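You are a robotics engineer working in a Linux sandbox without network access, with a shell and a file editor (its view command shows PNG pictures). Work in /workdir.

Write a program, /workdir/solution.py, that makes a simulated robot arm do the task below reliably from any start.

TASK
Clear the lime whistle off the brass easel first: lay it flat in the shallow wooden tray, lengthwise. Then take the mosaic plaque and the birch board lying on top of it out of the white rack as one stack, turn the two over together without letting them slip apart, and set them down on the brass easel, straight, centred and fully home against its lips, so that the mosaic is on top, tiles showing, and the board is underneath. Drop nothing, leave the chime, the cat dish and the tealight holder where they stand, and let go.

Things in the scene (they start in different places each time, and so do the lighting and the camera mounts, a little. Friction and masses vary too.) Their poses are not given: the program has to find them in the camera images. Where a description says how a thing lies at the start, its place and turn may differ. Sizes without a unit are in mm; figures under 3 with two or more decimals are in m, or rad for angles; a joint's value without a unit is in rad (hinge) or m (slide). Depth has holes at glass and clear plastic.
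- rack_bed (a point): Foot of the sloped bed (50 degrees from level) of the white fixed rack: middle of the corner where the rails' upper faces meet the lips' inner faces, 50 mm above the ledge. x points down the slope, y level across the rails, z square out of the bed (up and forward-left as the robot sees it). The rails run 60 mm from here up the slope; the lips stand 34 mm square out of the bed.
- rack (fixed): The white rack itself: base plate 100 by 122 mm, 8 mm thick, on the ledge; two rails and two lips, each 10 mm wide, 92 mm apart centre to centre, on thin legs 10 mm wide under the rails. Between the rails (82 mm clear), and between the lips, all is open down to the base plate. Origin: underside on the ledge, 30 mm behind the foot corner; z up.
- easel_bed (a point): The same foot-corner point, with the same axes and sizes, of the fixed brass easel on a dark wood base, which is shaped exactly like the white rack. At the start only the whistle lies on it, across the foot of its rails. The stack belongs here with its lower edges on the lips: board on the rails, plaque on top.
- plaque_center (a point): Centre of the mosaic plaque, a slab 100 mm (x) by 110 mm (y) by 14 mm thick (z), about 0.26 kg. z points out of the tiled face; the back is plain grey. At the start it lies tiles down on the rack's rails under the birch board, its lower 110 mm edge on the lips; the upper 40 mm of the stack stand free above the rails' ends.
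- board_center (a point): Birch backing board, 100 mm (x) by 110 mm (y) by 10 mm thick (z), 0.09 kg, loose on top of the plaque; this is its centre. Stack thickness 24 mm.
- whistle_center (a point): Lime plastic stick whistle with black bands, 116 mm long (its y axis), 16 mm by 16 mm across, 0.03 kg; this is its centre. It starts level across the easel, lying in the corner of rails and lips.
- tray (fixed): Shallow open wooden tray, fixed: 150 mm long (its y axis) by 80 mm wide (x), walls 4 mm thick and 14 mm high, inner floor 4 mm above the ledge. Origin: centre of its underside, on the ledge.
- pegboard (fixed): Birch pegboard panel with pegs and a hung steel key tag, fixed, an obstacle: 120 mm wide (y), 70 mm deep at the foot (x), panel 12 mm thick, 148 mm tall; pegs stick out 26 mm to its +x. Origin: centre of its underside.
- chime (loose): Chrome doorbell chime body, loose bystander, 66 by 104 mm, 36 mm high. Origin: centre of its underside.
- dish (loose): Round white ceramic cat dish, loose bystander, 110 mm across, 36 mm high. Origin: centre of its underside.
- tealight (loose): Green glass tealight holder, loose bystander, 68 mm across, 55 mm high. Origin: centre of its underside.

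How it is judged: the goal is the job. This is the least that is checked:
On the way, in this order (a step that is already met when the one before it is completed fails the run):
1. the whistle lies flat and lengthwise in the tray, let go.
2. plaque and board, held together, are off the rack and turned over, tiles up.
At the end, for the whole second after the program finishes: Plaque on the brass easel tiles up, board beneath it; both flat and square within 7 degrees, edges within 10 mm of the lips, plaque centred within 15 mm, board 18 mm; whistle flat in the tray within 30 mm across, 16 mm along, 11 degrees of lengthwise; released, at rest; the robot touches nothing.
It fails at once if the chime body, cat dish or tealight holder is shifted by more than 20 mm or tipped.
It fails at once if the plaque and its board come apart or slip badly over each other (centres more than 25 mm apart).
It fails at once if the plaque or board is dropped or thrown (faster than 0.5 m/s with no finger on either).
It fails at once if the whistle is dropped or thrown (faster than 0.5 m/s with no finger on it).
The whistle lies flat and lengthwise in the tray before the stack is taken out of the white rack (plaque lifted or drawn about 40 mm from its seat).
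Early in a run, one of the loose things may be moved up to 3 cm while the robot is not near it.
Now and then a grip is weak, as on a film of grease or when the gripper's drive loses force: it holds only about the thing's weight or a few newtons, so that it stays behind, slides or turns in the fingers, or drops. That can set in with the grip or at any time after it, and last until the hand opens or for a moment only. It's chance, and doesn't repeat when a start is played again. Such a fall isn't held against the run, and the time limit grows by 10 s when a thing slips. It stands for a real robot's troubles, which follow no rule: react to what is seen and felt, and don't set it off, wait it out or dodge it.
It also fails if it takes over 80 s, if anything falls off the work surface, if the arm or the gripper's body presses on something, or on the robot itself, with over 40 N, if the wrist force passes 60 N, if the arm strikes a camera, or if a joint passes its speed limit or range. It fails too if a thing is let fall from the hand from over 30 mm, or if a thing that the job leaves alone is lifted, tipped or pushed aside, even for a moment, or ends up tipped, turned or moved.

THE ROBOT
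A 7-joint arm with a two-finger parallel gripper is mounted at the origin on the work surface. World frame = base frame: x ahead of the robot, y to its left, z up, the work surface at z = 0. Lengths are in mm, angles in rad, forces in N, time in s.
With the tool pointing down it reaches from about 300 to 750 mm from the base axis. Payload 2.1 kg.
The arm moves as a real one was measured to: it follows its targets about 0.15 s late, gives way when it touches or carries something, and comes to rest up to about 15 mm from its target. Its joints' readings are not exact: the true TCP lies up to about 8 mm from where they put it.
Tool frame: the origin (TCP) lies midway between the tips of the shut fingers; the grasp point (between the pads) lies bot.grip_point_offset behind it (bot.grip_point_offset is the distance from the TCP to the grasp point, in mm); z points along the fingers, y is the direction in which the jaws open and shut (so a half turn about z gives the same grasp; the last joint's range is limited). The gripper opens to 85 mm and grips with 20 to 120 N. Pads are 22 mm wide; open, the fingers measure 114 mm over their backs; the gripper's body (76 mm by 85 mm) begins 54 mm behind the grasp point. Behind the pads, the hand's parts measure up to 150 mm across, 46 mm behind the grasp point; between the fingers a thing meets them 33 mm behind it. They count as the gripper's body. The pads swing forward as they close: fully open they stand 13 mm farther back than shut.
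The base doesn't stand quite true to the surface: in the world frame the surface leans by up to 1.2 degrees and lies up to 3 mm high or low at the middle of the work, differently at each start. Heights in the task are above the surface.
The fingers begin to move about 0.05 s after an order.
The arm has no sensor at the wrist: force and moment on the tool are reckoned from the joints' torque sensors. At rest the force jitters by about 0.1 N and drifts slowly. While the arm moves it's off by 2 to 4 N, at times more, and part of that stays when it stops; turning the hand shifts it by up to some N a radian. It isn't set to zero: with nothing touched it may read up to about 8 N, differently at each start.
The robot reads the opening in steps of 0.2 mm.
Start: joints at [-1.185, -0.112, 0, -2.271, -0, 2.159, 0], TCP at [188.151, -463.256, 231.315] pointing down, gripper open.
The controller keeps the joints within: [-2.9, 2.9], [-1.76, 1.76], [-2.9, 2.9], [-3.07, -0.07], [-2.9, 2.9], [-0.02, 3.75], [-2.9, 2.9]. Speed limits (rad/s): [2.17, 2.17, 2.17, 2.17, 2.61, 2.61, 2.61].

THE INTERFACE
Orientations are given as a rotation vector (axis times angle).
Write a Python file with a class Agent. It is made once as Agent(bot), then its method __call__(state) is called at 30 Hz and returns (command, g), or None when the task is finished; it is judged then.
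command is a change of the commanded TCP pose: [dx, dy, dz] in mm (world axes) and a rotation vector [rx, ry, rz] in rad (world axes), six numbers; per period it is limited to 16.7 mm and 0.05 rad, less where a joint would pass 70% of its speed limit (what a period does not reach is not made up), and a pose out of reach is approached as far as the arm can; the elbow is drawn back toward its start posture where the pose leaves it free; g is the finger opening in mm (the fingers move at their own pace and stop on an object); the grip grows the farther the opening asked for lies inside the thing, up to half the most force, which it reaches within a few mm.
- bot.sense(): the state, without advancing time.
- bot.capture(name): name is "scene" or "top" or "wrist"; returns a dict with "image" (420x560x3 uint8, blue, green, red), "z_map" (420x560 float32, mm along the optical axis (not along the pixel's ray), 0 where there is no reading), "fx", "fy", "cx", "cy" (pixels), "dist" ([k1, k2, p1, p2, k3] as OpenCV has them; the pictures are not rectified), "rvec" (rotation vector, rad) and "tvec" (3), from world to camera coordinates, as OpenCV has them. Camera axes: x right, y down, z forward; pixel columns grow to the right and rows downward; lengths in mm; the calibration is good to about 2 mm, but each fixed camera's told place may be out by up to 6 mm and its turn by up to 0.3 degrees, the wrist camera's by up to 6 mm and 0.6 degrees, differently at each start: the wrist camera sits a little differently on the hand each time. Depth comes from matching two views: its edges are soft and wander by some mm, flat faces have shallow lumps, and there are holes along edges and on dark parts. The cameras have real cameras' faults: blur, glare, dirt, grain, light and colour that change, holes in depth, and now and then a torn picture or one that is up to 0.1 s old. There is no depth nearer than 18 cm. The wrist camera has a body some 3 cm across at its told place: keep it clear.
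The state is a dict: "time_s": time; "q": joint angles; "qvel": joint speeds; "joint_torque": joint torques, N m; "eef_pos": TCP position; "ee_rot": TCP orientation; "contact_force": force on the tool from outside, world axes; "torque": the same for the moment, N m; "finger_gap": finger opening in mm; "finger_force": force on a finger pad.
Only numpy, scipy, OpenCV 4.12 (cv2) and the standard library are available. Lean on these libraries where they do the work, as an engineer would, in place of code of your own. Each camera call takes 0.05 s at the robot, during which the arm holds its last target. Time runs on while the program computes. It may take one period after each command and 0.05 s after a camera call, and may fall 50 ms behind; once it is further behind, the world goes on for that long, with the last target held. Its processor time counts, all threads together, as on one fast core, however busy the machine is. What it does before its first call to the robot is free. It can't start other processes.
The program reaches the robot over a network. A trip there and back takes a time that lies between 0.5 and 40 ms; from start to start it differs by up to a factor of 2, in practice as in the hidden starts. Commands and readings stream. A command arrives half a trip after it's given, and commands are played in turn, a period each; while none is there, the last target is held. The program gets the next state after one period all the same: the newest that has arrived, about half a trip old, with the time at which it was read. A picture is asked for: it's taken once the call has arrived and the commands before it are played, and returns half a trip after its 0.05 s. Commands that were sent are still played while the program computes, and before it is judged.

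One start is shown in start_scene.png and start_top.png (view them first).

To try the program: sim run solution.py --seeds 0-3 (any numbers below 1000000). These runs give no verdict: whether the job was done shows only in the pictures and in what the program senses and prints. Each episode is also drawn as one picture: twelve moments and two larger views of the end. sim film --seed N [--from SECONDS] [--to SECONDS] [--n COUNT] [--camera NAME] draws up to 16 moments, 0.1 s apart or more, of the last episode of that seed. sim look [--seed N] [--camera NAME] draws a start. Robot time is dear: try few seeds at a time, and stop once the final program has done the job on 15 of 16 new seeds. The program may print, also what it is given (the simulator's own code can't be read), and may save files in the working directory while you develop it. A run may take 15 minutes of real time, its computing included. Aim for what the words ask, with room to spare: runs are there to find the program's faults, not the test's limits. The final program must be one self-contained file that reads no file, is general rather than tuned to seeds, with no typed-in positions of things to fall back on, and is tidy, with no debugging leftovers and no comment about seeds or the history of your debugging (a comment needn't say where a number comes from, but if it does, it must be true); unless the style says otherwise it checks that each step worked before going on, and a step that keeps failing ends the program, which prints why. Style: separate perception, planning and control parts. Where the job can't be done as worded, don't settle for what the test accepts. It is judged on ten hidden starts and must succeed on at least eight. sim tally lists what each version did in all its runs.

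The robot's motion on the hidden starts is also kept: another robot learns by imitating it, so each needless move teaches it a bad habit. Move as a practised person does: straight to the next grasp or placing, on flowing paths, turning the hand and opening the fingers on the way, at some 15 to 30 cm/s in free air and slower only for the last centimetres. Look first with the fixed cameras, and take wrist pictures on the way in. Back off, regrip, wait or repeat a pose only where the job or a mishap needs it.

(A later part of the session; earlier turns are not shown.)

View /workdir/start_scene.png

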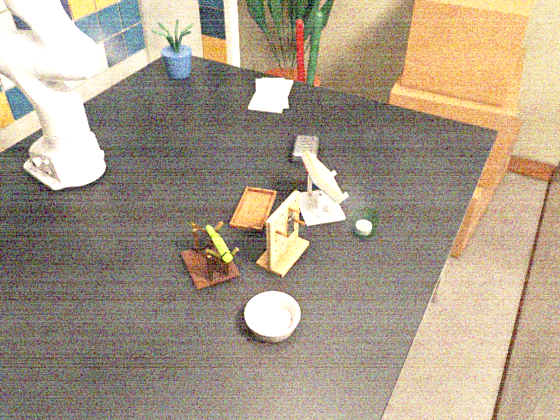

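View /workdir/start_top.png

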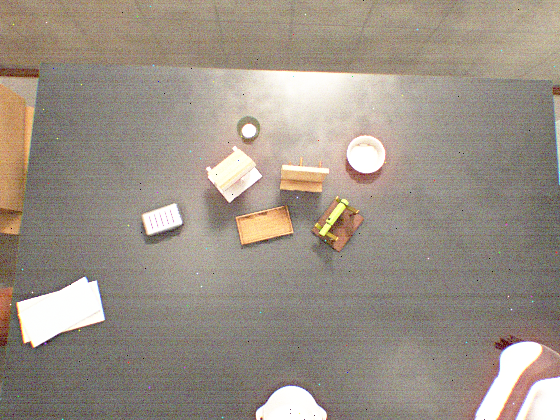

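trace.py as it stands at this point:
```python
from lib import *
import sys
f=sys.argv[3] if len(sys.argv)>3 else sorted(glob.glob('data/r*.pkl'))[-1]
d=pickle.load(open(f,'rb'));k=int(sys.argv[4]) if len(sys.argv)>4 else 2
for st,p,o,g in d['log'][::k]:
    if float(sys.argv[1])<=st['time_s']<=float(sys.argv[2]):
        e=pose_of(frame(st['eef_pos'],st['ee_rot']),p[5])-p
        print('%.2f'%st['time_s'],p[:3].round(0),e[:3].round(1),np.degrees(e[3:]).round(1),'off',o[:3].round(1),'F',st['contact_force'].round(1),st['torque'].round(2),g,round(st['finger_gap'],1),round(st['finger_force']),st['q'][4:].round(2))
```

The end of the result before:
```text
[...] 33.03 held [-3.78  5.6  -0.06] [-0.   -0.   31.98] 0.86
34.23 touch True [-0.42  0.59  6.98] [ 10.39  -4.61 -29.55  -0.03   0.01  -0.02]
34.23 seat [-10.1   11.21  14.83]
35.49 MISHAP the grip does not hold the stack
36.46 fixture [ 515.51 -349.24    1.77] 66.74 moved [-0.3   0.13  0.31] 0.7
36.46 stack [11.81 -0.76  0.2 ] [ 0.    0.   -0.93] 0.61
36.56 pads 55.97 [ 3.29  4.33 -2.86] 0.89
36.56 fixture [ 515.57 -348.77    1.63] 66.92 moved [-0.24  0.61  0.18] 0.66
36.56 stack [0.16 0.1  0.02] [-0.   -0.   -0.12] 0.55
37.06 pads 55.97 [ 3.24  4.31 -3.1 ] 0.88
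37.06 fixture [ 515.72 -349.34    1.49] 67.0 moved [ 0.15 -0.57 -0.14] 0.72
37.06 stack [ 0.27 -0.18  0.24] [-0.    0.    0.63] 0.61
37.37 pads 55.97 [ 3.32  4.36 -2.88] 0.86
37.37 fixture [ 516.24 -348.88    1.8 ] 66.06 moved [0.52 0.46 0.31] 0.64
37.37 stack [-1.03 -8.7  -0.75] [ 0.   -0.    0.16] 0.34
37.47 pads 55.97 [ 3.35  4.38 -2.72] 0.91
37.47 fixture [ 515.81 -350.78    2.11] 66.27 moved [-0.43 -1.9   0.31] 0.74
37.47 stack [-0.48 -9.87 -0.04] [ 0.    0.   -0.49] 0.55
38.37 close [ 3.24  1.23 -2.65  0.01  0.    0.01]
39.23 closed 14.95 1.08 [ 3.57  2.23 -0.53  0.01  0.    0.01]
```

View /workdir/pics/a.png

```bash
cd /workdir; F=$(ls data/r*.pkl|tail -1); python3 trace.py 5.5 7.2 $F 1|cut -c1-190; echo; python3 trace.py 12.4 14.6 $F 2|cut -c1-190; echo; python3 trace.py 17.8 21 $F 2|cut -c1-190; sim film --seed 1 --from 18 --to 21 --n 12 --camera scene
```

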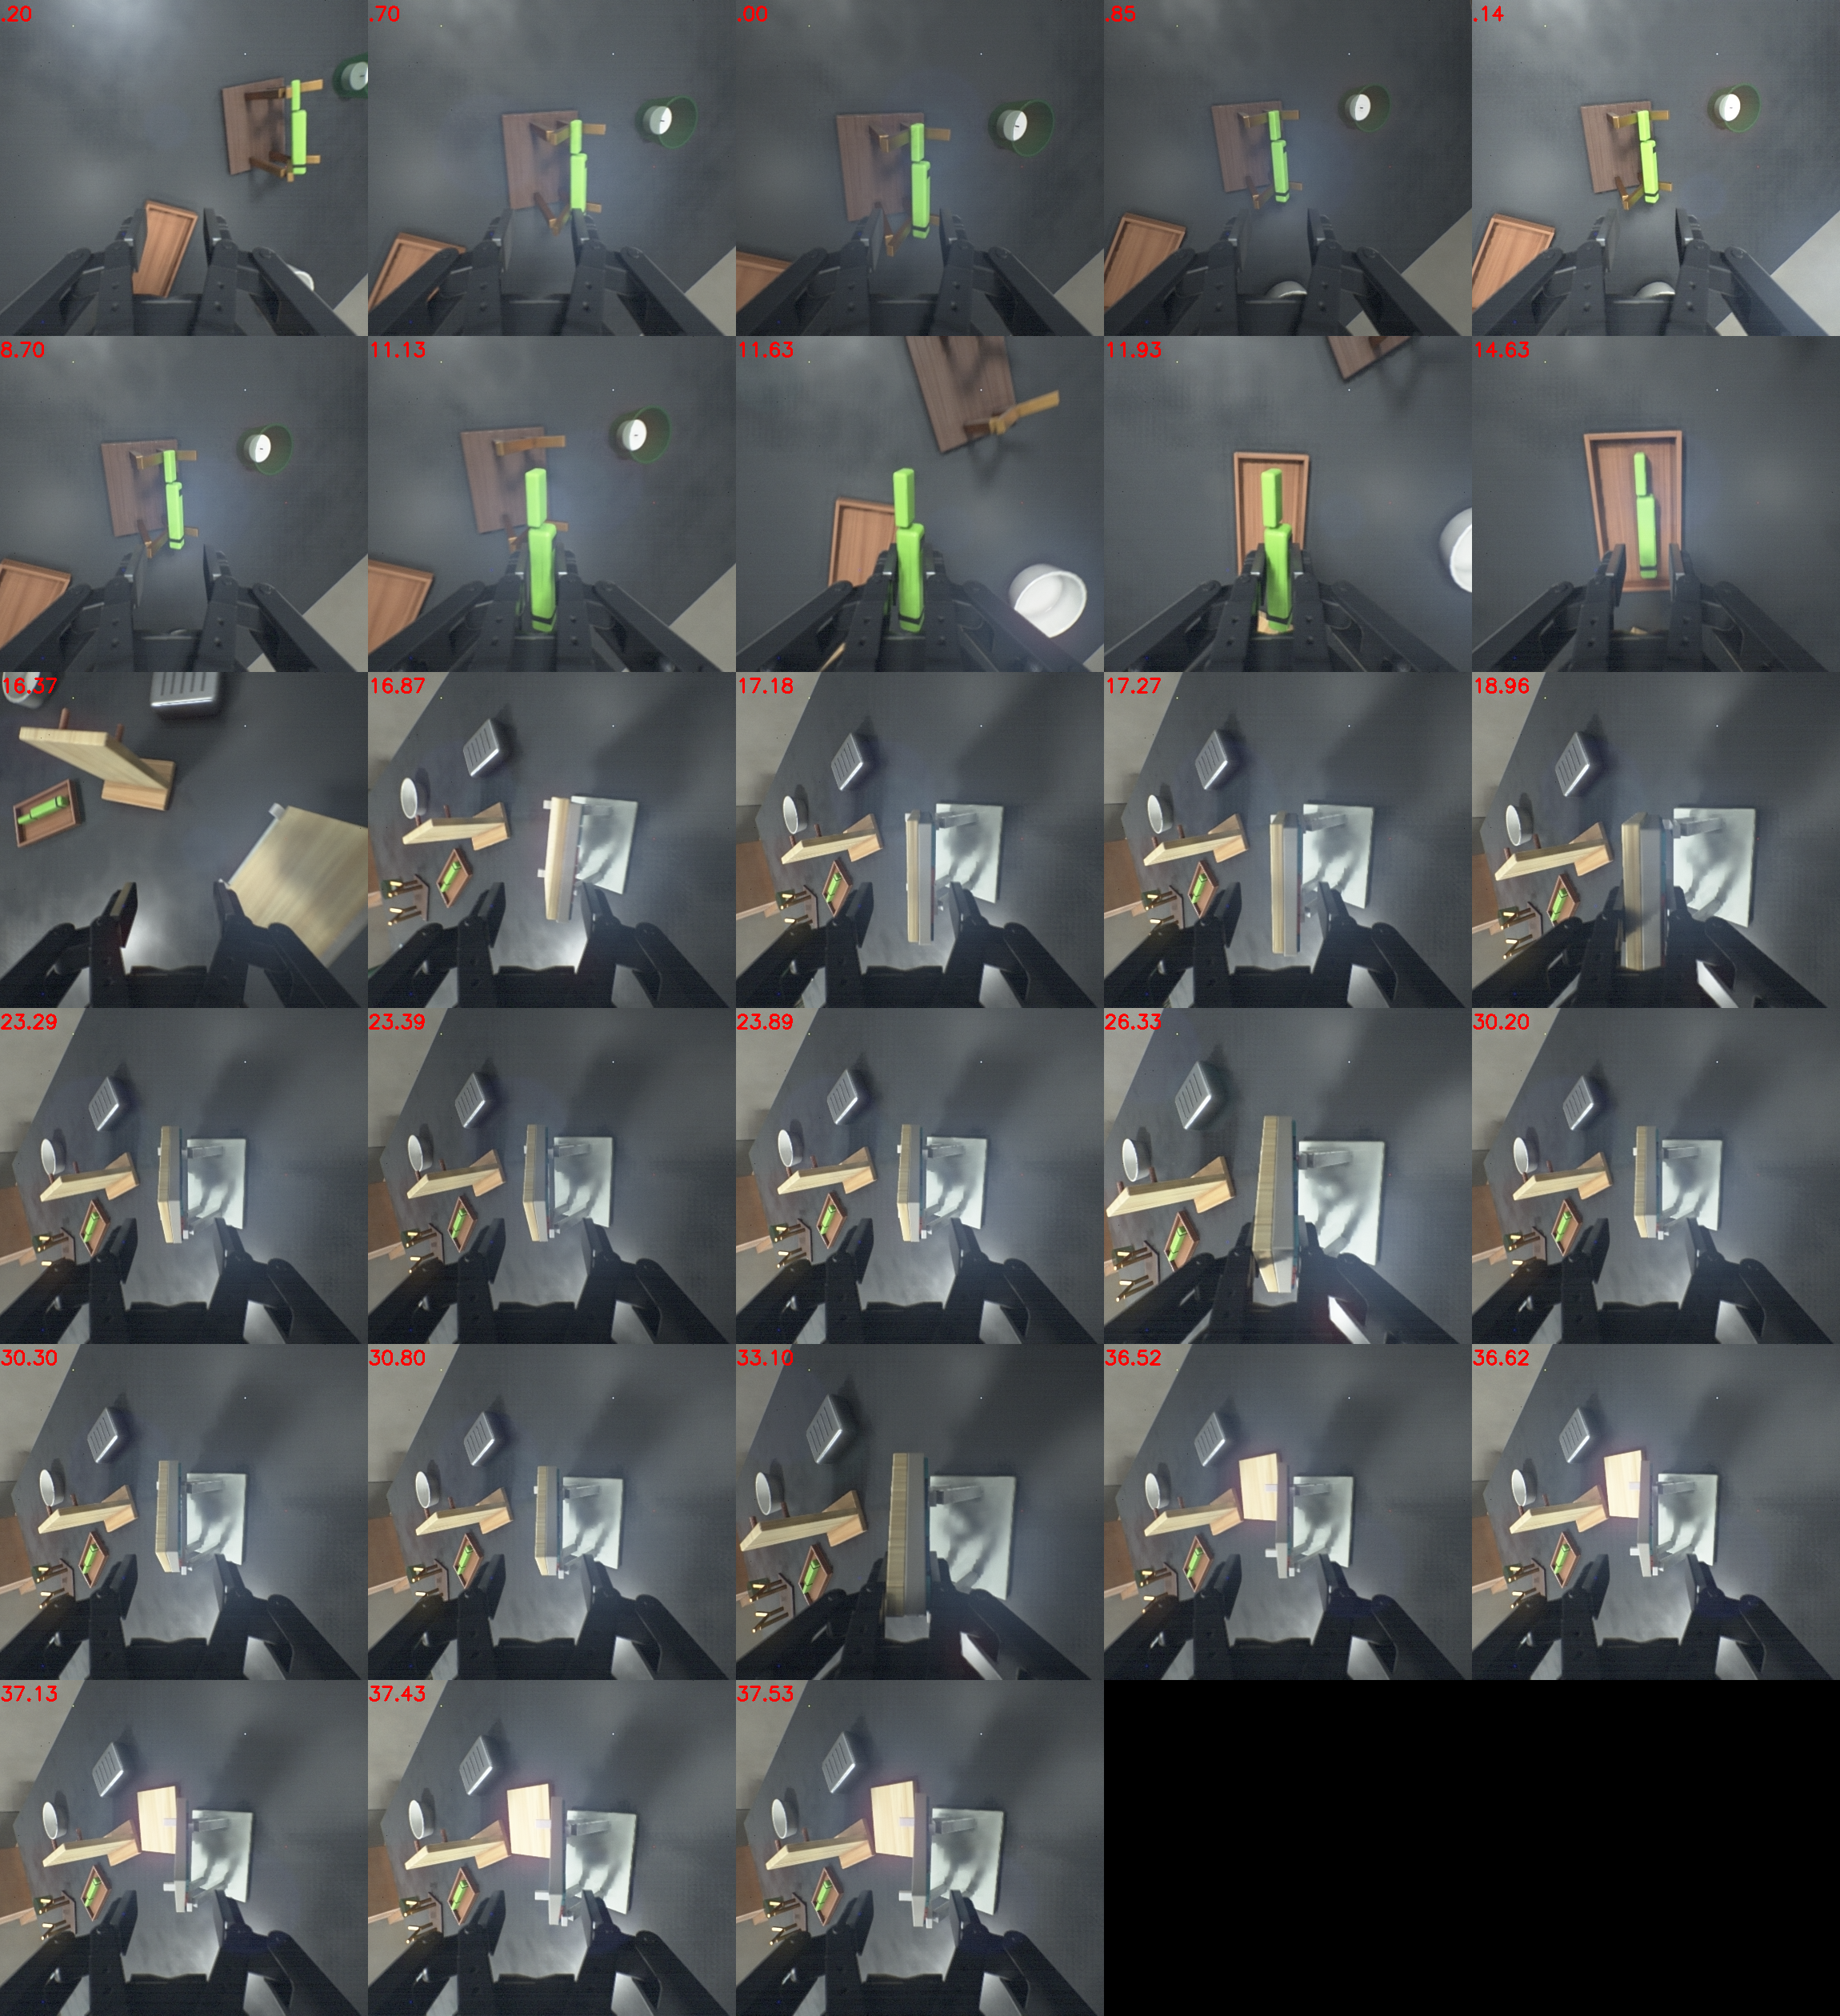

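```text
5.52 [517. 352.  66.] [-4.7 -5.8 16.4] [0.1 0.3 0.1] off [ 3.7  1.3 -2.5] F [ 0.8 -1.3  0.6] [-0.6   0.29 -0.01] 42.0 42.0 0 [0.14 2.9  0.92]
5.55 [517. 352.  64.] [-4.7 -5.  14.7] [0.1 0.3 0.1] off [ 3.8  1.3 -2.4] F [ 0.9 -1.1 -0. ] [-0.58  0.32 -0.  ] 42.0 42.0 0 [0.14 2.91 0.92]
5.58 [518. 352.  63.] [-4.4 -4.2 12.8] [0.1 0.3 0.1] off [ 4.   1.2 -2.3] F [ 0.1 -1.6  0.4] [-0.62  0.31 -0.07] 42.0 42.0 0 [0.14 2.91 0.92]
5.62 [518. 353.  62.] [-3.9 -3.5 10.7] [0.1 0.2 0.1] off [ 4.1  1.2 -2.2] F [-0.5 -1.3 -0. ] [-0.61  0.36 -0.1 ] 42.0 42.0 0 [0.14 2.92 0.92]
5.65 [518. 353.  61.] [-3.3 -2.8  8.5] [0.1 0.2 0. ] off [ 4.2  1.2 -2.1] F [-0.5 -1.3 -0.7] [-0.59  0.38 -0.08] 42.0 42.0 0 [0.13 2.92 0.93]
5.68 [518. 353.  61.] [-2.5 -2.2  6.4] [0.1 0.2 0. ] off [ 4.3  1.1 -2. ] F [-0.  -0.9 -0. ] [-0.6   0.31 -0.04] 42.0 42.0 0 [0.13 2.93 0.93]
5.72 [518. 353.  61.] [-1.7 -1.6  4.4] [ 0.2  0.2 -0. ] off [ 4.3  1.1 -1.8] F [-0.1 -1.5 -0.4] [-0.63  0.33 -0.09] 42.0 42.0 0 [0.13 2.93 0.93]
5.75 [518. 353.  61.] [-0.9 -1.   2.7] [ 0.2  0.2 -0.1] off [ 4.2  1.1 -1.6] F [ 0.5 -1.4  0.3] [-0.65  0.28 -0.08] 42.0 42.0 0 [0.13 2.93 0.93]
5.78 [518. 353.  61.] [-0.1 -0.5  1.3] [ 0.3  0.2 -0.1] off [ 4.1  1.  -1.4] F [ 0.5 -2.  -0. ] [-0.65  0.29 -0.11] 42.0 42.0 0 [0.13 2.94 0.93]
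5.82 [518. 353.  61.] [ 0.7 -0.1  0.2] [ 0.3  0.2 -0.2] off [ 4.   1.  -1.3] F [ 0.4 -1.9 -0.3] [-0.63  0.31 -0.1 ] 42.0 42.0 0 [0.13 2.94 0.93]
5.85 [518. 353.  61.] [ 1.4  0.1 -0.6] [ 0.4  0.1 -0.3] off [ 3.8  0.9 -1.1] F [ 0.2 -2.  -0.2] [-0.66  0.31 -0.13] 7.0 42.0 0 [0.13 2.94 0.93]
5.88 [518. 353.  61.] [ 2.   0.3 -1. ] [ 0.4  0.1 -0.3] off [ 3.8  0.9 -1.1] F [-0.1 -1.7 -0.4] [-0.62  0.33 -0.12] 7.0 42.0 0 [0.13 2.94 0.93]
5.92 [518. 353.  61.] [ 2.5  0.4 -1.2] [ 0.4  0.1 -0.3] off [ 3.8  0.9 -1.1] F [-0.2 -1.6 -0.2] [-0.63  0.31 -0.11] 7.0 42.0 0 [0.13 2.94 0.93]
5.95 [518. 353.  61.] [ 2.8  0.4 -1.1] [ 0.4  0.1 -0.3] off [ 3.8  0.9 -1.1] F [-0.4 -1.2 -0.5] [-0.6   0.32 -0.11] 7.0 38.5 0 [0.13 2.94 0.93]
5.98 [518. 353.  61.] [ 3.1  0.5 -0.9] [ 0.4  0.  -0.3] off [ 3.8  0.9 -1.1] F [-1.  -1.7  0.1] [-0.6   0.36 -0.15] 7.0 33.7 0 [0.13 2.94 0.93]
6.02 [518. 353.  61.] [ 3.3  0.6 -0.7] [ 0.4  0.  -0.3] off [ 3.8  0.9 -1.1] F [-0.7 -1.3 -0.3] [-0.58  0.38 -0.12] 7.0 28.8 0 [0.13 2.94 0.93]
6.05 [518. 353.  61.] [ 3.4  0.7 -0.6] [ 0.4  0.  -0.3] off [ 3.8  0.9 -1.1] F [-1.3 -2.1 -0.2] [-0.82  0.59 -0.08] 7.0 23.7 0 [0.13 2.94 0.93]
6.08 [518. 353.  61.] [ 3.5  0.6 -0.6] [ 0.4  0.  -0.4] off [ 3.8  0.9 -1.1] F [-6.3 -6.5 10.8] [-0.81  1.25  0.16] 7.0 18.9 20 [0.13 2.94 0.93]
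6.12 [518. 353.  61.] [3.8 0.5 0.2] [ 0.5 -0.1 -0.3] off [ 3.8  0.9 -1.1] F [-1.4 -3.   1.5] [-0.66  0.34 -0.13] 7.0 16.7 59 [0.13 2.94 0.93]
6.15 [518. 353.  61.] [4.1 0.6 0.7] [ 0.5 -0.1 -0.3] off [ 3.8  0.9 -1.1] F [-0.8 -1.4 -0.2] [-0.53  0.4  -0.13] 7.0 16.7 58 [0.13 2.94 0.93]
6.18 [522. 354.  61.] [ 0.  0. -0.] [0. 0. 0.] off [ 3.8  0.9 -1.1] F [-1.1 -1.7 -1.1] [-0.58  0.48 -0.12] 7.0 16.7 58 [0.13 2.94 0.93]
6.22 [522. 354.  62.] [ 0.  -0.  -0.2] [-0. -0. -0.] off [ 3.3  0.8 -1.2] F [-1.2 -1.5 -1.3] [-0.59  0.49 -0.12] 7.0 16.7 58 [0.13 2.94 0.93]
6.25 [522. 354.  62.] [ 0.1  0.  -0.6] [-0. -0. -0.] off [ 2.8  0.7 -1.3] F [-1.1 -1.4 -1. ] [-0.58  0.47 -0.12] 7.0 16.7 58 [0.13 2.94 0.93]
6.28 [522. 354.  63.] [ 0.2  0.1 -1.3] [-0. -0. -0.] off [ 2.4  0.7 -1.4] F [-1.1 -1.2 -1.2] [-0.54  0.42 -0.14] 7.0 14.9 51 [0.13 2.94 0.93]
6.32 [522. 354.  64.] [ 0.4  0.1 -2.6] [-0. -0. -0.] off [ 2.1  0.7 -1.4] F [-1.5 -1.1 -1.6] [-0.55  0.48 -0.11] 7.0 14.9 51 [0.13 2.94 0.93]
6.35 [522. 353.  66.] [ 0.7  0.2 -4.4] [-0. -0. -0.] off [ 1.9  0.7 -1.4] F [-1.2 -1.4 -1.4] [-0.55  0.45 -0.15] 7.0 15.6 20 [0.13 2.94 0.93]
6.38 [522. 353.  68.] [ 1.   0.3 -6.9] [-0.  -0.  -0.1] off [ 1.8  0.7 -1.4] F [-1.3 -1.4 -1.3] [-0.6   0.45 -0.15] 7.0 15.9 6 [0.13 2.94 0.93]
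6.42 [522. 353.  71.] [ 1.3  0.5 -9.9] [-0.  -0.  -0.1] off [ 1.8  0.8 -1.3] F [-1.1 -1.3 -1.1] [-0.58  0.43 -0.14] 7.0 15.9 2 [0.13 2.94 0.93]
6.45 [521. 352.  75.] [  1.6   0.9 -13.4] [-0.  -0.  -0.1] off [ 1.8  0.9 -1.2] F [-1.2 -1.3 -1.1] [-0.58  0.44 -0.13] 7.0 15.9 2 [0.13 2.94 0.93]
6.48 [521. 352.  79.] [  1.9   1.4 -17.4] [-0.  -0.  -0.1] off [ 1.8  0.9 -1. ] F [-1.3 -1.3 -0.9] [-0.61  0.51 -0.1 ] 7.0 15.9 2 [0.13 2.94 0.93]
6.52 [521. 351.  83.] [  2.2   1.9 -21.9] [-0.  -0.  -0.1] off [ 1.7  0.9 -0.7] F [-1.4 -1.6 -0.9] [-0.61  0.48 -0.11] 7.0 15.9 2 [0.13 2.94 0.93]
6.55 [520. 351.  88.] [  2.6   2.5 -26.7] [-0.  -0.  -0.1] off [ 1.6  0.9 -0.2] F [-1.1 -1.1 -1.7] [-0.61  0.51 -0.08] 7.0 15.9 2 [0.13 2.94 0.93]
6.58 [520. 350.  94.] [  3.1   3.1 -31.7] [-0.  -0.1 -0.1] off [1.5 0.9 0.4] F [-1.2 -1.1 -2.1] [-0.6   0.52 -0.07] 7.0 15.9 2 [0.13 2.94 0.93]
6.62 [520. 349. 100.] [  3.9   3.9 -36.7] [ 0.  -0.2 -0.1] off [1.3 0.8 1.2] F [-0.7 -1.3 -2.5] [-0.62  0.5  -0.08] 7.0 15.9 2 [0.14 2.94 0.93]
6.65 [519. 348. 106.] [  4.8   4.9 -41.4] [ 0.1 -0.3 -0.1] off [1.  0.7 2. ] F [-0.  -0.6 -2.6] [-0.61  0.48 -0.01] 7.0 15.9 2 [0.14 2.94 0.93]
6.68 [519. 347. 113.] [  5.7   6.3 -45.6] [ 0.2 -0.4 -0.1] off [0.7 0.6 2.9] F [-0.3 -1.1 -3. ] [-0.61  0.49 -0.04] 7.0 15.9 2 [0.14 2.94 0.93]
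6.72 [519. 345. 120.] [  6.6   8.  -48.8] [ 0.3 -0.6 -0. ] off [0.2 0.4 3.8] F [ 0.  -1.4 -3.5] [-0.59  0.52 -0.05] 7.0 15.9 1 [0.14 2.93 0.93]
6.75 [518. 343. 127.] [  7.5  10.2 -50.5] [ 0.4 -0.7  0.2] off [-0.3  0.2  4.6] F [ 0.4 -1.5 -3.5] [-0.6   0.51 -0.06] 7.0 15.9 1 [0.15 2.92 0.92]
6.78 [518. 340. 133.] [  8.3  13.  -50.5] [ 0.6 -0.9  0.4] off [-0.9 -0.1  5.3] F [ 0.9 -0.9 -3.1] [-0.59  0.46  0.02] 7.0 15.9 1 [0.15 2.91 0.92]
6.82 [518. 336. 138.] [  9.   16.3 -48.5] [ 0.8 -1.1  0.8] off [-1.5 -0.4  5.8] F [ 1.1  0.1 -3.4] [-0.49  0.46  0.07] 7.0 14.2 0 [0.16 2.89 0.92]
6.85 [518. 332. 141.] [  9.5  19.4 -43.8] [ 1.  -1.3  1.2] off [-2.2 -0.7  6.2] F [ 0.8  0.1 -3.2] [-0.45  0.46  0.03] 42.0 8.7 0 [0.17 2.88 0.92]
6.88 [518. 329. 143.] [  9.7  22.1 -37.1] [ 1.2 -1.4  1.4] off [-2.9 -1.   6.4] F [ 1.2 -0.3 -2.6] [-0.44  0.42  0.02] 42.0 7.2 0 [0.17 2.86 0.92]
6.92 [518. 325. 144.] [  9.7  24.  -29.5] [ 1.4 -1.5  1.6] off [-3.5 -1.4  6.3] F [ 1.2 -0.2 -2.1] [-0.41  0.39  0.04] 42.0 7.0 0 [0.18 2.83 0.92]
6.95 [518. 323. 145.] [  9.5  24.8 -21.9] [ 1.5 -1.5  1.6] off [-4.2 -1.7  6.1] F [ 0.7  0.6 -0.2] [-0.39  0.34  0.06] 42.0 10.7 0 [0.19 2.81 0.92]
6.98 [517. 321. 147.] [  9.3  24.1 -15.5] [ 1.5 -1.3  1.4] off [-4.8 -2.1  5.6] F [1.7 0.3 0.2] [-0.33  0.29  0.09] 42.0 15.4 0 [0.2  2.78 0.92]
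7.02 [517. 319. 150.] [  8.9  21.5 -11.1] [ 1.3 -1.1  1.1] off [-5.4 -2.3  4.9] F [ 1.8 -0.6  0.5] [-0.29  0.3   0.01] 42.0 20.4 0 [0.21 2.76 0.92]
7.05 [517. 319. 154.] [ 8.5 17.4 -9.2] [ 1.1 -0.8  0.6] off [-5.8 -2.4  4. ] F [ 2.2 -0.7  0. ] [-0.28  0.29  0.05] 42.0 25.3 0 [0.22 2.73 0.92]
7.08 [516. 318. 159.] [ 7.8 13.  -9.8] [ 0.8 -0.6  0.2] off [-6.2 -2.2  3.1] F [ 1.  -1.2  0.8] [-0.39  0.3  -0.04] 42.0 30.4 0 [0.22 2.72 0.92]
7.12 [516. 317. 164.] [  7.    8.7 -12.5] [ 0.5 -0.3 -0.2] off [-6.4 -1.9  2.3] F [ 0.5 -1.2  1.1] [-0.52  0.28 -0.04] 42.0 35.3 0 [0.23 2.7  0.92]
7.15 [515. 316. 170.] [  6.2   4.9 -16.6] [ 0.2 -0.1 -0.4] off [-6.6 -1.4  1.5] F [ 1.1 -1.9  0.2] [-0.59  0.3  -0.02] 42.0 40.2 0 [0.23 2.69 0.92]
7.18 [515. 315. 176.] [  5.2   2.1 -21.3] [-0.1  0.1 -0.6] off [-6.6 -0.8  1.1] F [ 0.5 -2.1 -1.2] [-0.61  0.35 -0.03] 42.0 41.8 0 [0.23 2.68 0.92]

12.43 [531.  88.  22.] [-1.1  5.4 16.4] [-0.1  0.2 -0.3] off [5.2 4.3 3.6] F [-0.3 -2.2  1. ] [-0.11 -0.04 -0.06] 7.0 16.7 58 [0.02 2.58 1.24]
12.50 [531.  88.  20.] [-0.8  4.  13.3] [-0.1  0.2 -0.4] off [5.3 3.8 3.5] F [ 0.2 -1.1  0.7] [-0.09 -0.04 -0.01] 7.0 16.7 58 [0.02 2.6  1.24]
12.57 [531.  88.  19.] [-0.4  2.6  9.7] [-0.1  0.1 -0.5] off [5.3 3.5 3.3] F [ 0.3 -1.1  0.6] [-0.09 -0.05  0.01] 7.0 16.7 58 [0.02 2.61 1.24]
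12.63 [531.  88.  19.] [0.1 1.5 6.3] [-0.1  0.1 -0.5] off [5.3 3.4 3.1] F [-0.1 -0.8  0.7] [-0.09 -0.04 -0.01] 7.0 16.7 58 [0.02 2.62 1.24]
12.70 [531.  88.  18.] [0.7 1.  4.2] [-0.1  0.  -0.6] off [5.3 3.4 3.1] F [-0.2 -1.   0.4] [-0.08 -0.04 -0.03] 7.0 16.7 58 [0.02 2.62 1.24]
12.77 [531.  88.  17.] [1.3 1.  4. ] [-0.1 -0.  -0.6] off [5.3 3.4 3.1] F [-0.8 -1.1  0.4] [-0.06 -0.02 -0.06] 7.0 16.7 58 [0.02 2.63 1.24]
12.83 [531.  88.  15.] [1.8 1.1 5.4] [-0.1 -0.1 -0.6] off [5.3 3.4 3.1] F [-0.4 -1.3  0.1] [-0.04 -0.03 -0.05] 7.0 16.7 58 [0.02 2.63 1.24]
12.90 [531.  88.  13.] [2.2 1.2 7.2] [-0.1 -0.1 -0.6] off [5.3 3.4 3.1] F [-0.2 -1.1  0.2] [-0.   -0.02 -0.04] 7.0 16.7 58 [0.02 2.63 1.24]
12.97 [531.  88.  12.] [2.4 1.3 9. ] [-0.1 -0.2 -0.6] off [5.3 3.4 3.1] F [-0.4 -1.2  0.2] [-0.01 -0.02 -0.05] 7.0 16.7 58 [0.02 2.63 1.24]
13.03 [531.  88.  10.] [ 2.6  1.2 10.1] [-0.1 -0.2 -0.6] off [5.3 3.4 3.1] F [-0.1 -1.6  0.6] [-0.05 -0.03 -0.04] 7.0 16.7 58 [0.02 2.63 1.24]
13.10 [531.  88.   8.] [ 2.7  1.2 10.6] [-0.1 -0.3 -0.6] off [5.3 3.4 3.1] F [-0.2 -1.5  0.2] [-0.02 -0.02 -0.04] 7.0 16.7 58 [0.02 2.64 1.24]
13.17 [531.  88.   6.] [ 2.8  1.2 10.6] [-0.1 -0.3 -0.6] off [5.3 3.4 3.1] F [-0.3 -1.8  0.3] [-0.04 -0.02 -0.04] 7.0 16.7 58 [0.02 2.64 1.24]
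13.23 [531.  88.   5.] [ 3.   1.1 10.5] [-0.1 -0.3 -0.6] off [5.3 3.4 3.1] F [-0.4 -1.6  0.4] [-0.05 -0.01 -0.05] 7.0 16.7 58 [0.02 2.65 1.24]
13.30 [531.  88.   3.] [ 3.4  1.1 10. ] [-0.1 -0.4 -0.5] off [5.3 3.4 3.1] F [ 0.1 -1.2  0.5] [-0.05 -0.03 -0.  ] 7.0 16.7 58 [0.02 2.65 1.24]
13.37 [531.  88.   3.] [3.8 1.1 8.6] [-0.2 -0.4 -0.5] off [5.3 3.4 3.1] F [ 0.8 -1.6  0.6] [-0.05 -0.05  0.03] 7.0 16.7 58 [0.02 2.65 1.24]
13.43 [531.  88.   3.] [4. 1. 7.] [-0.2 -0.4 -0.5] off [5.3 3.4 3.1] F [ 0.4 -1.8  1.9] [-0.11  0.06  0.06] 7.0 16.7 59 [0.02 2.66 1.24]
13.50 [531.  88.   3.] [4.5 1.2 6.8] [-0.2 -0.4 -0.5] off [5.3 3.4 3.1] F [ 0.3 -1.3  2.6] [-0.01  0.07  0.03] 7.0 16.7 59 [0.02 2.66 1.24]
13.57 [531.  88.   3.] [4.8 1.3 6.8] [-0.2 -0.5 -0.5] off [5.3 3.4 3.1] F [ 0.5 -1.6  1.9] [-0.08  0.05  0.05] 7.0 16.7 59 [0.02 2.66 1.24]
13.63 [531.  88.   3.] [4.4 1.2 6.2] [-0.1 -0.4 -0.5] off [5.3 3.4 3.1] F [ 0.3 -2.   2.3] [-0.11  0.08  0.04] 32.0 16.7 59 [0.02 2.66 1.24]
13.70 [534.  88.   7.] [1.6 0.4 2.3] [-0.1 -0.2 -0.2] off [5.3 3.4 3.1] F [ 0.2 -1.8  2.3] [-0.1   0.11  0.05] 32.0 16.7 59 [0.02 2.66 1.24]
13.77 [536.  89.  10.] [-0.1  0.1 -0.1] [0. 0. 0.] off [5.3 3.4 3.1] F [ 0.9 -1.4  0.3] [-0.03 -0.03  0.06] 32.0 25.1 0 [0.02 2.66 1.24]
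13.83 [536.  89.  10.] [ 0.1  0.4 -0.2] [ 0.  -0.   0.1] off [4.8 3.2 2.4] F [ 0.3 -1.6 -0.3] [-0.01  0.05  0.04] 32.0 31.8 0 [0.02 2.66 1.24]
13.90 [536.  89.  11.] [ 1.8  1.1 -0.3] [ 0.  -0.2  0.2] off [4.  2.9 1.5] F [-0.2 -1.1 -1. ] [ 0.1   0.   -0.04] 32.0 32.0 0 [0.01 2.66 1.24]
13.97 [536.  89.  14.] [ 3.2  1.8 -2.4] [ 0.  -0.3  0.2] off [3.3 2.5 1.1] F [ 0.1 -1.1 -1. ] [ 0.15 -0.07 -0.04] 32.0 32.0 0 [0.01 2.66 1.24]
14.03 [536.  89.  19.] [ 3.4  1.9 -7.6] [ 0.1 -0.4  0.2] off [2.8 2.2 0.9] F [-0.1 -1.4 -1.5] [ 0.11  0.03 -0.04] 32.0 32.0 0 [0.01 2.66 1.24]
14.10 [536.  89.  26.] [  3.4   1.9 -14.8] [ 0.1 -0.4  0.2] off [2.3 2.  0.9] F [-0.4 -1.2 -1.2] [ 0.12  0.02 -0.04] 32.0 32.0 0 [0.01 2.66 1.24]
14.17 [536.  89.  35.] [  3.3   1.8 -22.9] [ 0.  -0.3  0.2] off [1.9 1.7 1.4] F [ 0.1 -1.4 -1.4] [ 0.11 -0.   -0.01] 32.0 32.0 0 [0.01 2.66 1.24]
14.23 [536.  89.  43.] [  3.1   1.7 -29.8] [ 0.  -0.2  0.2] off [1.4 1.5 2.5] F [ 0.4 -1.  -2.4] [0.14 0.03 0.03] 32.0 32.0 0 [0.01 2.65 1.24]
14.30 [536.  89.  51.] [  3.3   1.8 -34. ] [ 0.  -0.2  0.3] off [0.9 1.2 3.9] F [-0.4 -1.7 -3.4] [ 0.19  0.06 -0.05] 32.0 32.0 0 [0.01 2.64 1.24]
14.37 [536.  88.  60.] [  4.1   2.7 -35. ] [-0.  -0.1  0.6] off [0.3 1.  5.2] F [-0.6 -1.3 -3. ] [ 0.18  0.05 -0.06] 32.0 32.0 0 [0.01 2.63 1.24]
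14.43 [535.  85.  68.] [  5.    4.9 -33.3] [-0.1 -0.   1.3] off [-0.4  0.9  6.1] F [ 0.2 -1.3 -3.3] [ 0.24  0.03 -0.01] 32.0 32.0 0 [0.01 2.6  1.24]
14.50 [535.  80.  77.] [  6.    8.9 -29.7] [-0.4  0.2  2.4] off [-1.2  0.8  6.2] F [ 0.  -0.8 -2.4] [ 0.23  0.01 -0.01] 32.0 32.0 0 [0.01 2.58 1.25]
14.57 [533.  63.  88.] [  8.   24.5 -29.2] [-1.5  1.1  7. ] off [-3.1  1.2  4.8] F [ 0.7 -0.9 -1.8] [ 0.24 -0.01  0.07] 56.0 32.0 0 [0.01 2.55 1.26]

17.82 [ 520. -348.  106.] [-2.3 -5.5  2.2] [0.4 1.3 0.7] off [ 3.   2.8 11.3] F [-4.2  0.9 -1.2] [-1.05  0.55  0.32] 56.0 56.0 0 [0.81 1.96 2.29]
17.89 [ 520. -348.  105.] [-1.6 -2.7 -0.3] [0.2 1.2 0.6] off [ 2.9  2.5 12.1] F [-4.   0.4 -1.4] [-1.07  0.52  0.33] 56.0 56.0 0 [0.81 1.98 2.29]
17.96 [ 520. -348.  105.] [-1.4 -1.3 -1.4] [-0.   1.1  0.3] off [ 3.   2.4 12.7] F [-4.9 -0.  -2.1] [-1.12  0.55  0.41] 56.0 56.0 0 [0.81 1.99 2.29]
18.02 [ 520. -348.  105.] [-1.4 -1.2 -0.9] [-0.1  0.8 -0.1] off [ 3.2  2.5 12.9] F [-5.1 -0.1 -1.9] [-1.14  0.54  0.41] 15.0 56.0 0 [0.81 2.   2.29]
18.09 [ 520. -348.  105.] [-1.4 -1.8  0.9] [-0.2  0.4 -0.3] off [ 3.2  2.5 12.9] F [-4.8 -0.2 -2.3] [-1.18  0.51  0.37] 15.0 56.0 0 [0.81 2.01 2.29]
18.16 [ 520. -348.  105.] [-1.3 -2.5  3.2] [-0.3  0.  -0.4] off [ 3.2  2.5 12.9] F [-4.5 -0.9 -1.8] [-1.18  0.52  0.35] 15.0 47.7 0 [0.81 2.01 2.29]
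18.23 [ 520. -348.  105.] [-1.2 -2.8  5.1] [-0.2 -0.3 -0.5] off [ 3.2  2.5 12.9] F [-5.  -1.5 -1.9] [-1.18  0.51  0.43] 15.0 37.8 0 [0.81 2.01 2.3 ]
18.29 [ 520. -348.  105.] [-0.9 -2.6  6. ] [-0.2 -0.6 -0.6] off [ 3.2  2.5 12.9] F [-4.4 -1.3 -2.3] [-1.2   0.51  0.38] 15.0 27.8 0 [0.81 2.01 2.3 ]
18.36 [ 520. -348.  105.] [-0.9 -3.6  5.7] [-0.3 -0.7 -0.8] off [ 3.2  2.5 12.9] F [-5.5 -2.3 -2. ] [-1.4   0.84  0.38] 15.0 23.4 59 [0.81 2.02 2.3 ]
18.43 [ 519. -352.  111.] [ 0.   0.  -0.2] [ 0. -0.  0.] off [ 3.3  2.9 12.2] F [-6.  -2.2 -1.4] [-1.39  0.86  0.58] 15.0 23.4 59 [0.81 2.02 2.3 ]
18.49 [ 519. -352.  112.] [ 0.1  0.3 -1.2] [ 0.1 -0.1  0. ] off [ 3.5  3.7 11. ] F [-6.2 -1.8 -1.8] [-1.38  0.97  0.63] 15.0 23.4 59 [0.8  2.02 2.3 ]
18.56 [ 519. -353.  115.] [ 0.7  0.8 -3.6] [ 0.  -0.3 -0.2] off [ 3.6  4.1 10.4] F [-5.1 -0.2 -5.6] [-1.56  0.93  0.49] 15.0 23.4 59 [0.8  2.02 2.3 ]
18.62 [ 518. -355.  120.] [ 1.8  2.2 -7.9] [ 0.  -0.5 -0.3] off [ 3.5  4.3 10.2] F [-5.1 -0.9 -6.1] [-1.78  0.99  0.37] 15.0 23.4 59 [0.8  2.03 2.3 ]
18.69 [ 517. -357.  127.] [  3.    4.8 -13.7] [ 0.1 -0.5 -0.3] off [ 3.4  4.2 10.1] F [-4.6 -0.9 -6.3] [-1.78  0.99  0.37] 15.0 23.4 59 [0.8  2.03 2.3 ]
18.76 [ 516. -359.  135.] [  4.7   7.9 -19.5] [ 0.1 -0.5 -0.3] off [ 3.1  4.  10. ] F [-4.2 -1.1 -7.3] [-1.81  0.95  0.39] 15.0 23.4 59 [0.79 2.03 2.31]
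18.82 [ 515. -362.  143.] [  6.2  10.  -23.9] [-0.  -0.4 -0.2] off [ 2.6  3.5 10.2] F [-3.8 -0.1 -7.3] [-1.75  0.94  0.37] 15.0 23.4 59 [0.78 2.03 2.32]
18.89 [ 512. -364.  158.] [  8.1  10.3 -32.9] [-0.4 -0.5 -0.9] off [ 1.7  2.9 10.2] F [-4.3 -0.3 -7.1] [-1.78  0.93  0.36] 15.0 23.4 59 [0.78 2.03 2.32]
19.09 [ 512. -363.  162.] [ 2.3 -0.  -9.5] [-0.7 -0.4 -1.4] off [1.7 3.  9.4] F [-4.1 -1.8 -4.6] [-1.71  0.83  0.3 ] 15.0 23.4 59 [0.75 1.99 2.35]
19.16 [ 513. -361.  162.] [-0.1 -3.1 -4. ] [ 0.4  0.9 -1.3] off [2.  3.2 8.1] F [-5.5 -0.5 -5.6] [-1.69  1.01  0.43] 15.0 23.4 59 [0.75 1.98 2.35]
19.23 [ 515. -361.  159.] [-1.9 -4.2  2.7] [ 2.2  3.2 -0.1] off [2.1 3.4 7.2] F [-4.6 -1.4 -5.8] [-1.86  0.99  0.29] 15.0 23.4 59 [0.75 1.98 2.35]
19.29 [ 517. -361.  154.] [-3.2 -3.6  9.5] [4.8 6.1 1.7] off [1.7 3.7 6.7] F [-4.3 -0.8 -5.9] [-1.74  1.04  0.38] 15.0 23.4 59 [0.75 1.98 2.35]
19.36 [ 520. -361.  150.] [-2.1 -2.7 14.5] [7.2 8.3 3.6] off [0.9 4.  6.2] F [-3.7 -0.6 -4.4] [-1.55  0.94  0.36] 15.0 23.4 59 [0.76 2.   2.33]
19.43 [ 522. -361.  146.] [ 0.7 -2.7 15.9] [8.8 9.3 4.8] off [-0.6  4.4  5.8] F [-4.5 -1.4 -3.8] [-1.55  1.05  0.37] 15.0 23.4 59 [0.8  2.04 2.3 ]
19.49 [ 525. -361.  141.] [ 3.1 -2.2 14.2] [9.7 9.7 5.5] off [-2.5  4.7  5.8] F [-4.2 -1.7 -3.6] [-1.47  1.25  0.36] 15.0 23.4 59 [0.86 2.11 2.25]
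19.56 [ 527. -361.  137.] [ 4.  -1.  11.1] [10.3  9.8  5.8] off [-4.5  4.8  6.5] F [-4.  -0.8 -5. ] [-1.42  1.45  0.32] 15.0 23.4 59 [0.93 2.18 2.19]
19.62 [ 530. -361.  132.] [3.2 0.5 8.4] [10.4  9.8  5.9] off [-6.3  4.6  7.6] F [-4.7 -0.1 -5.7] [-1.31  1.68  0.36] 15.0 23.4 59 [1.03 2.26 2.11]
19.69 [ 533. -361.  128.] [0.9 1.8 6.9] [10.2  9.8  5.8] off [-7.5  4.3  8.9] F [-5.7 -0.6 -5.7] [-1.2   1.9   0.47] 15.0 23.4 59 [1.13 2.33 2.03]
19.76 [ 535. -361.  124.] [-2.6  2.9  6.9] [9.7 9.9 5.6] off [-8.2  3.8 10.1] F [-4.6  0.3 -6.8] [-1.11  2.    0.38] 15.0 23.4 59 [1.25 2.38 1.94]
19.82 [ 537. -361.  120.] [-6.6  3.6  7.5] [ 9.1 10.   5.2] off [-8.1  3.2 11. ] F [-4.6 -0.2 -6.2] [-0.95  2.15  0.37] 15.0 23.4 59 [1.37 2.43 1.84]
19.89 [ 539. -361.  117.] [-9.8  4.3  7.5] [7.8 9.2 4.5] off [-7.3  2.5 11.5] F [-4.3  0.5 -6.2] [-0.81  2.22  0.31] 15.0 23.4 59 [1.49 2.46 1.74]
19.96 [ 540. -361.  116.] [-11.5   5.    5.8] [5.8 7.5 3.4] off [-6.1  1.7 11.8] F [-4.6  1.  -5.3] [-0.64  2.29  0.3 ] 15.0 23.4 59 [1.61 2.47 1.63]
20.02 [ 540. -361.  115.] [-12.7   5.7   3.1] [3.6 5.3 2.1] off [-6.1  1.7 11.8] F [-4.7  1.4 -6.8] [-0.54  2.47  0.34] 15.0 23.4 59 [1.72 2.47 1.53]
20.09 [ 540. -361.  114.] [-14.6   5.3   0.8] [1.7 3.9 1.1] off [-6.1  1.7 11.8] F [-7.3  1.8 -7. ] [-0.35  2.37  0.57] 15.0 23.4 60 [1.8  2.47 1.46]
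20.16 [ 540. -360.  112.] [-14.3   5.4   1.2] [0.7 3.  0.5] off [-6.1  1.7 11.8] F [-4.3  3.6 -7.2] [-0.19  2.4   0.65] 15.0 23.4 59 [1.85 2.47 1.42]
20.23 [ 540. -359.  111.] [-13.5   4.4   3.3] [0.2 2.6 0.2] off [-6.1  1.7 11.8] F [-4.5  1.7 -7.1] [-0.4   2.53  0.45] 15.0 23.4 59 [1.87 2.47 1.41]
20.29 [ 541. -359.  109.] [-13.5   3.1   5.4] [-0.1  2.4  0. ] off [-6.1  1.7 11.8] F [-4.7  1.8 -7.6] [-0.38  2.48  0.49] 15.0 23.4 59 [1.88 2.47 1.4 ]
20.36 [ 541. -358.  107.] [-13.5   2.2   7.3] [-0.2  2.3 -0.1] off [-6.1  1.7 11.8] F [-5.1  1.9 -7.6] [-0.39  2.43  0.52] 15.0 23.4 59 [1.88 2.47 1.4 ]
20.43 [ 541. -357.  106.] [-13.5   1.6   8.8] [-0.4  2.2 -0.2] off [-6.1  1.7 11.8] F [-4.6  1.7 -7.6] [-0.44  2.43  0.41] 15.0 23.4 59 [1.89 2.47 1.39]
20.49 [ 542. -357.  104.] [-13.4   1.4   9.8] [-0.4  2.1 -0.2] off [-6.1  1.7 11.8] F [-4.7  1.  -7.2] [-0.46  2.45  0.38] 15.0 23.4 59 [1.89 2.47 1.39]
20.56 [ 542. -356.  102.] [-13.1   1.8  10.3] [-0.4  2.1 -0.2] off [-6.1  1.7 11.8] F [-4.4  0.3 -6.9] [-0.44  2.53  0.3 ] 15.0 23.4 59 [1.9  2.47 1.38]
20.62 [ 542. -356.  100.] [-12.8   2.6  10.4] [-0.3  2.1 -0.1] off [-6.1  1.7 11.8] F [-4.5 -0.5 -6.7] [-0.44  2.57  0.31] 15.0 23.4 59 [1.9  2.47 1.38]
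20.69 [ 542. -355.   99.] [-12.5   2.7  11.3] [-0.4  2.  -0.2] off [-6.1  1.7 11.8] F [-10.5  -0.5  -1.8] [-0.18  2.4   0.63] 15.0 23.4 60 [1.91 2.47 1.37]
20.76 [ 543. -354.   97.] [-12.7   2.1  13. ] [-0.4  2.  -0.1] off [-6.1  1.7 11.8] F [-11.6  -0.   -1. ] [-0.1   2.54  0.8 ] 15.0 23.4 60 [1.91 2.47 1.37]
20.82 [ 541. -354.   99.] [-10.5   1.7  10.7] [-0.3  1.6 -0.1] off [-6.1  1.7 11.8] F [-13.8   0.2   1.1] [0.03 2.36 0.95] 56.0 23.4 61 [1.91 2.47 1.37]
20.89 [ 536. -353.  104.] [-6.   1.2  6.4] [-0.3  0.8 -0.1] off [-6.1  1.7 11.8] F [-6.1 -2.7 -4.2] [-0.71  2.23 -0.01] 56.0 26.9 1 [1.91 2.47 1.37]
20.96 [ 532. -353.  108.] [-0.5  2.2  1.7] [0.1 0.  0. ] off [-6.1  1.7 11.8] F [-4.6  0.3 -3.4] [-0.36  1.74  0.33] 56.0 36.6 0 [1.92 2.47 1.36]
picture: /workdir/pics/part_0_1.png
```

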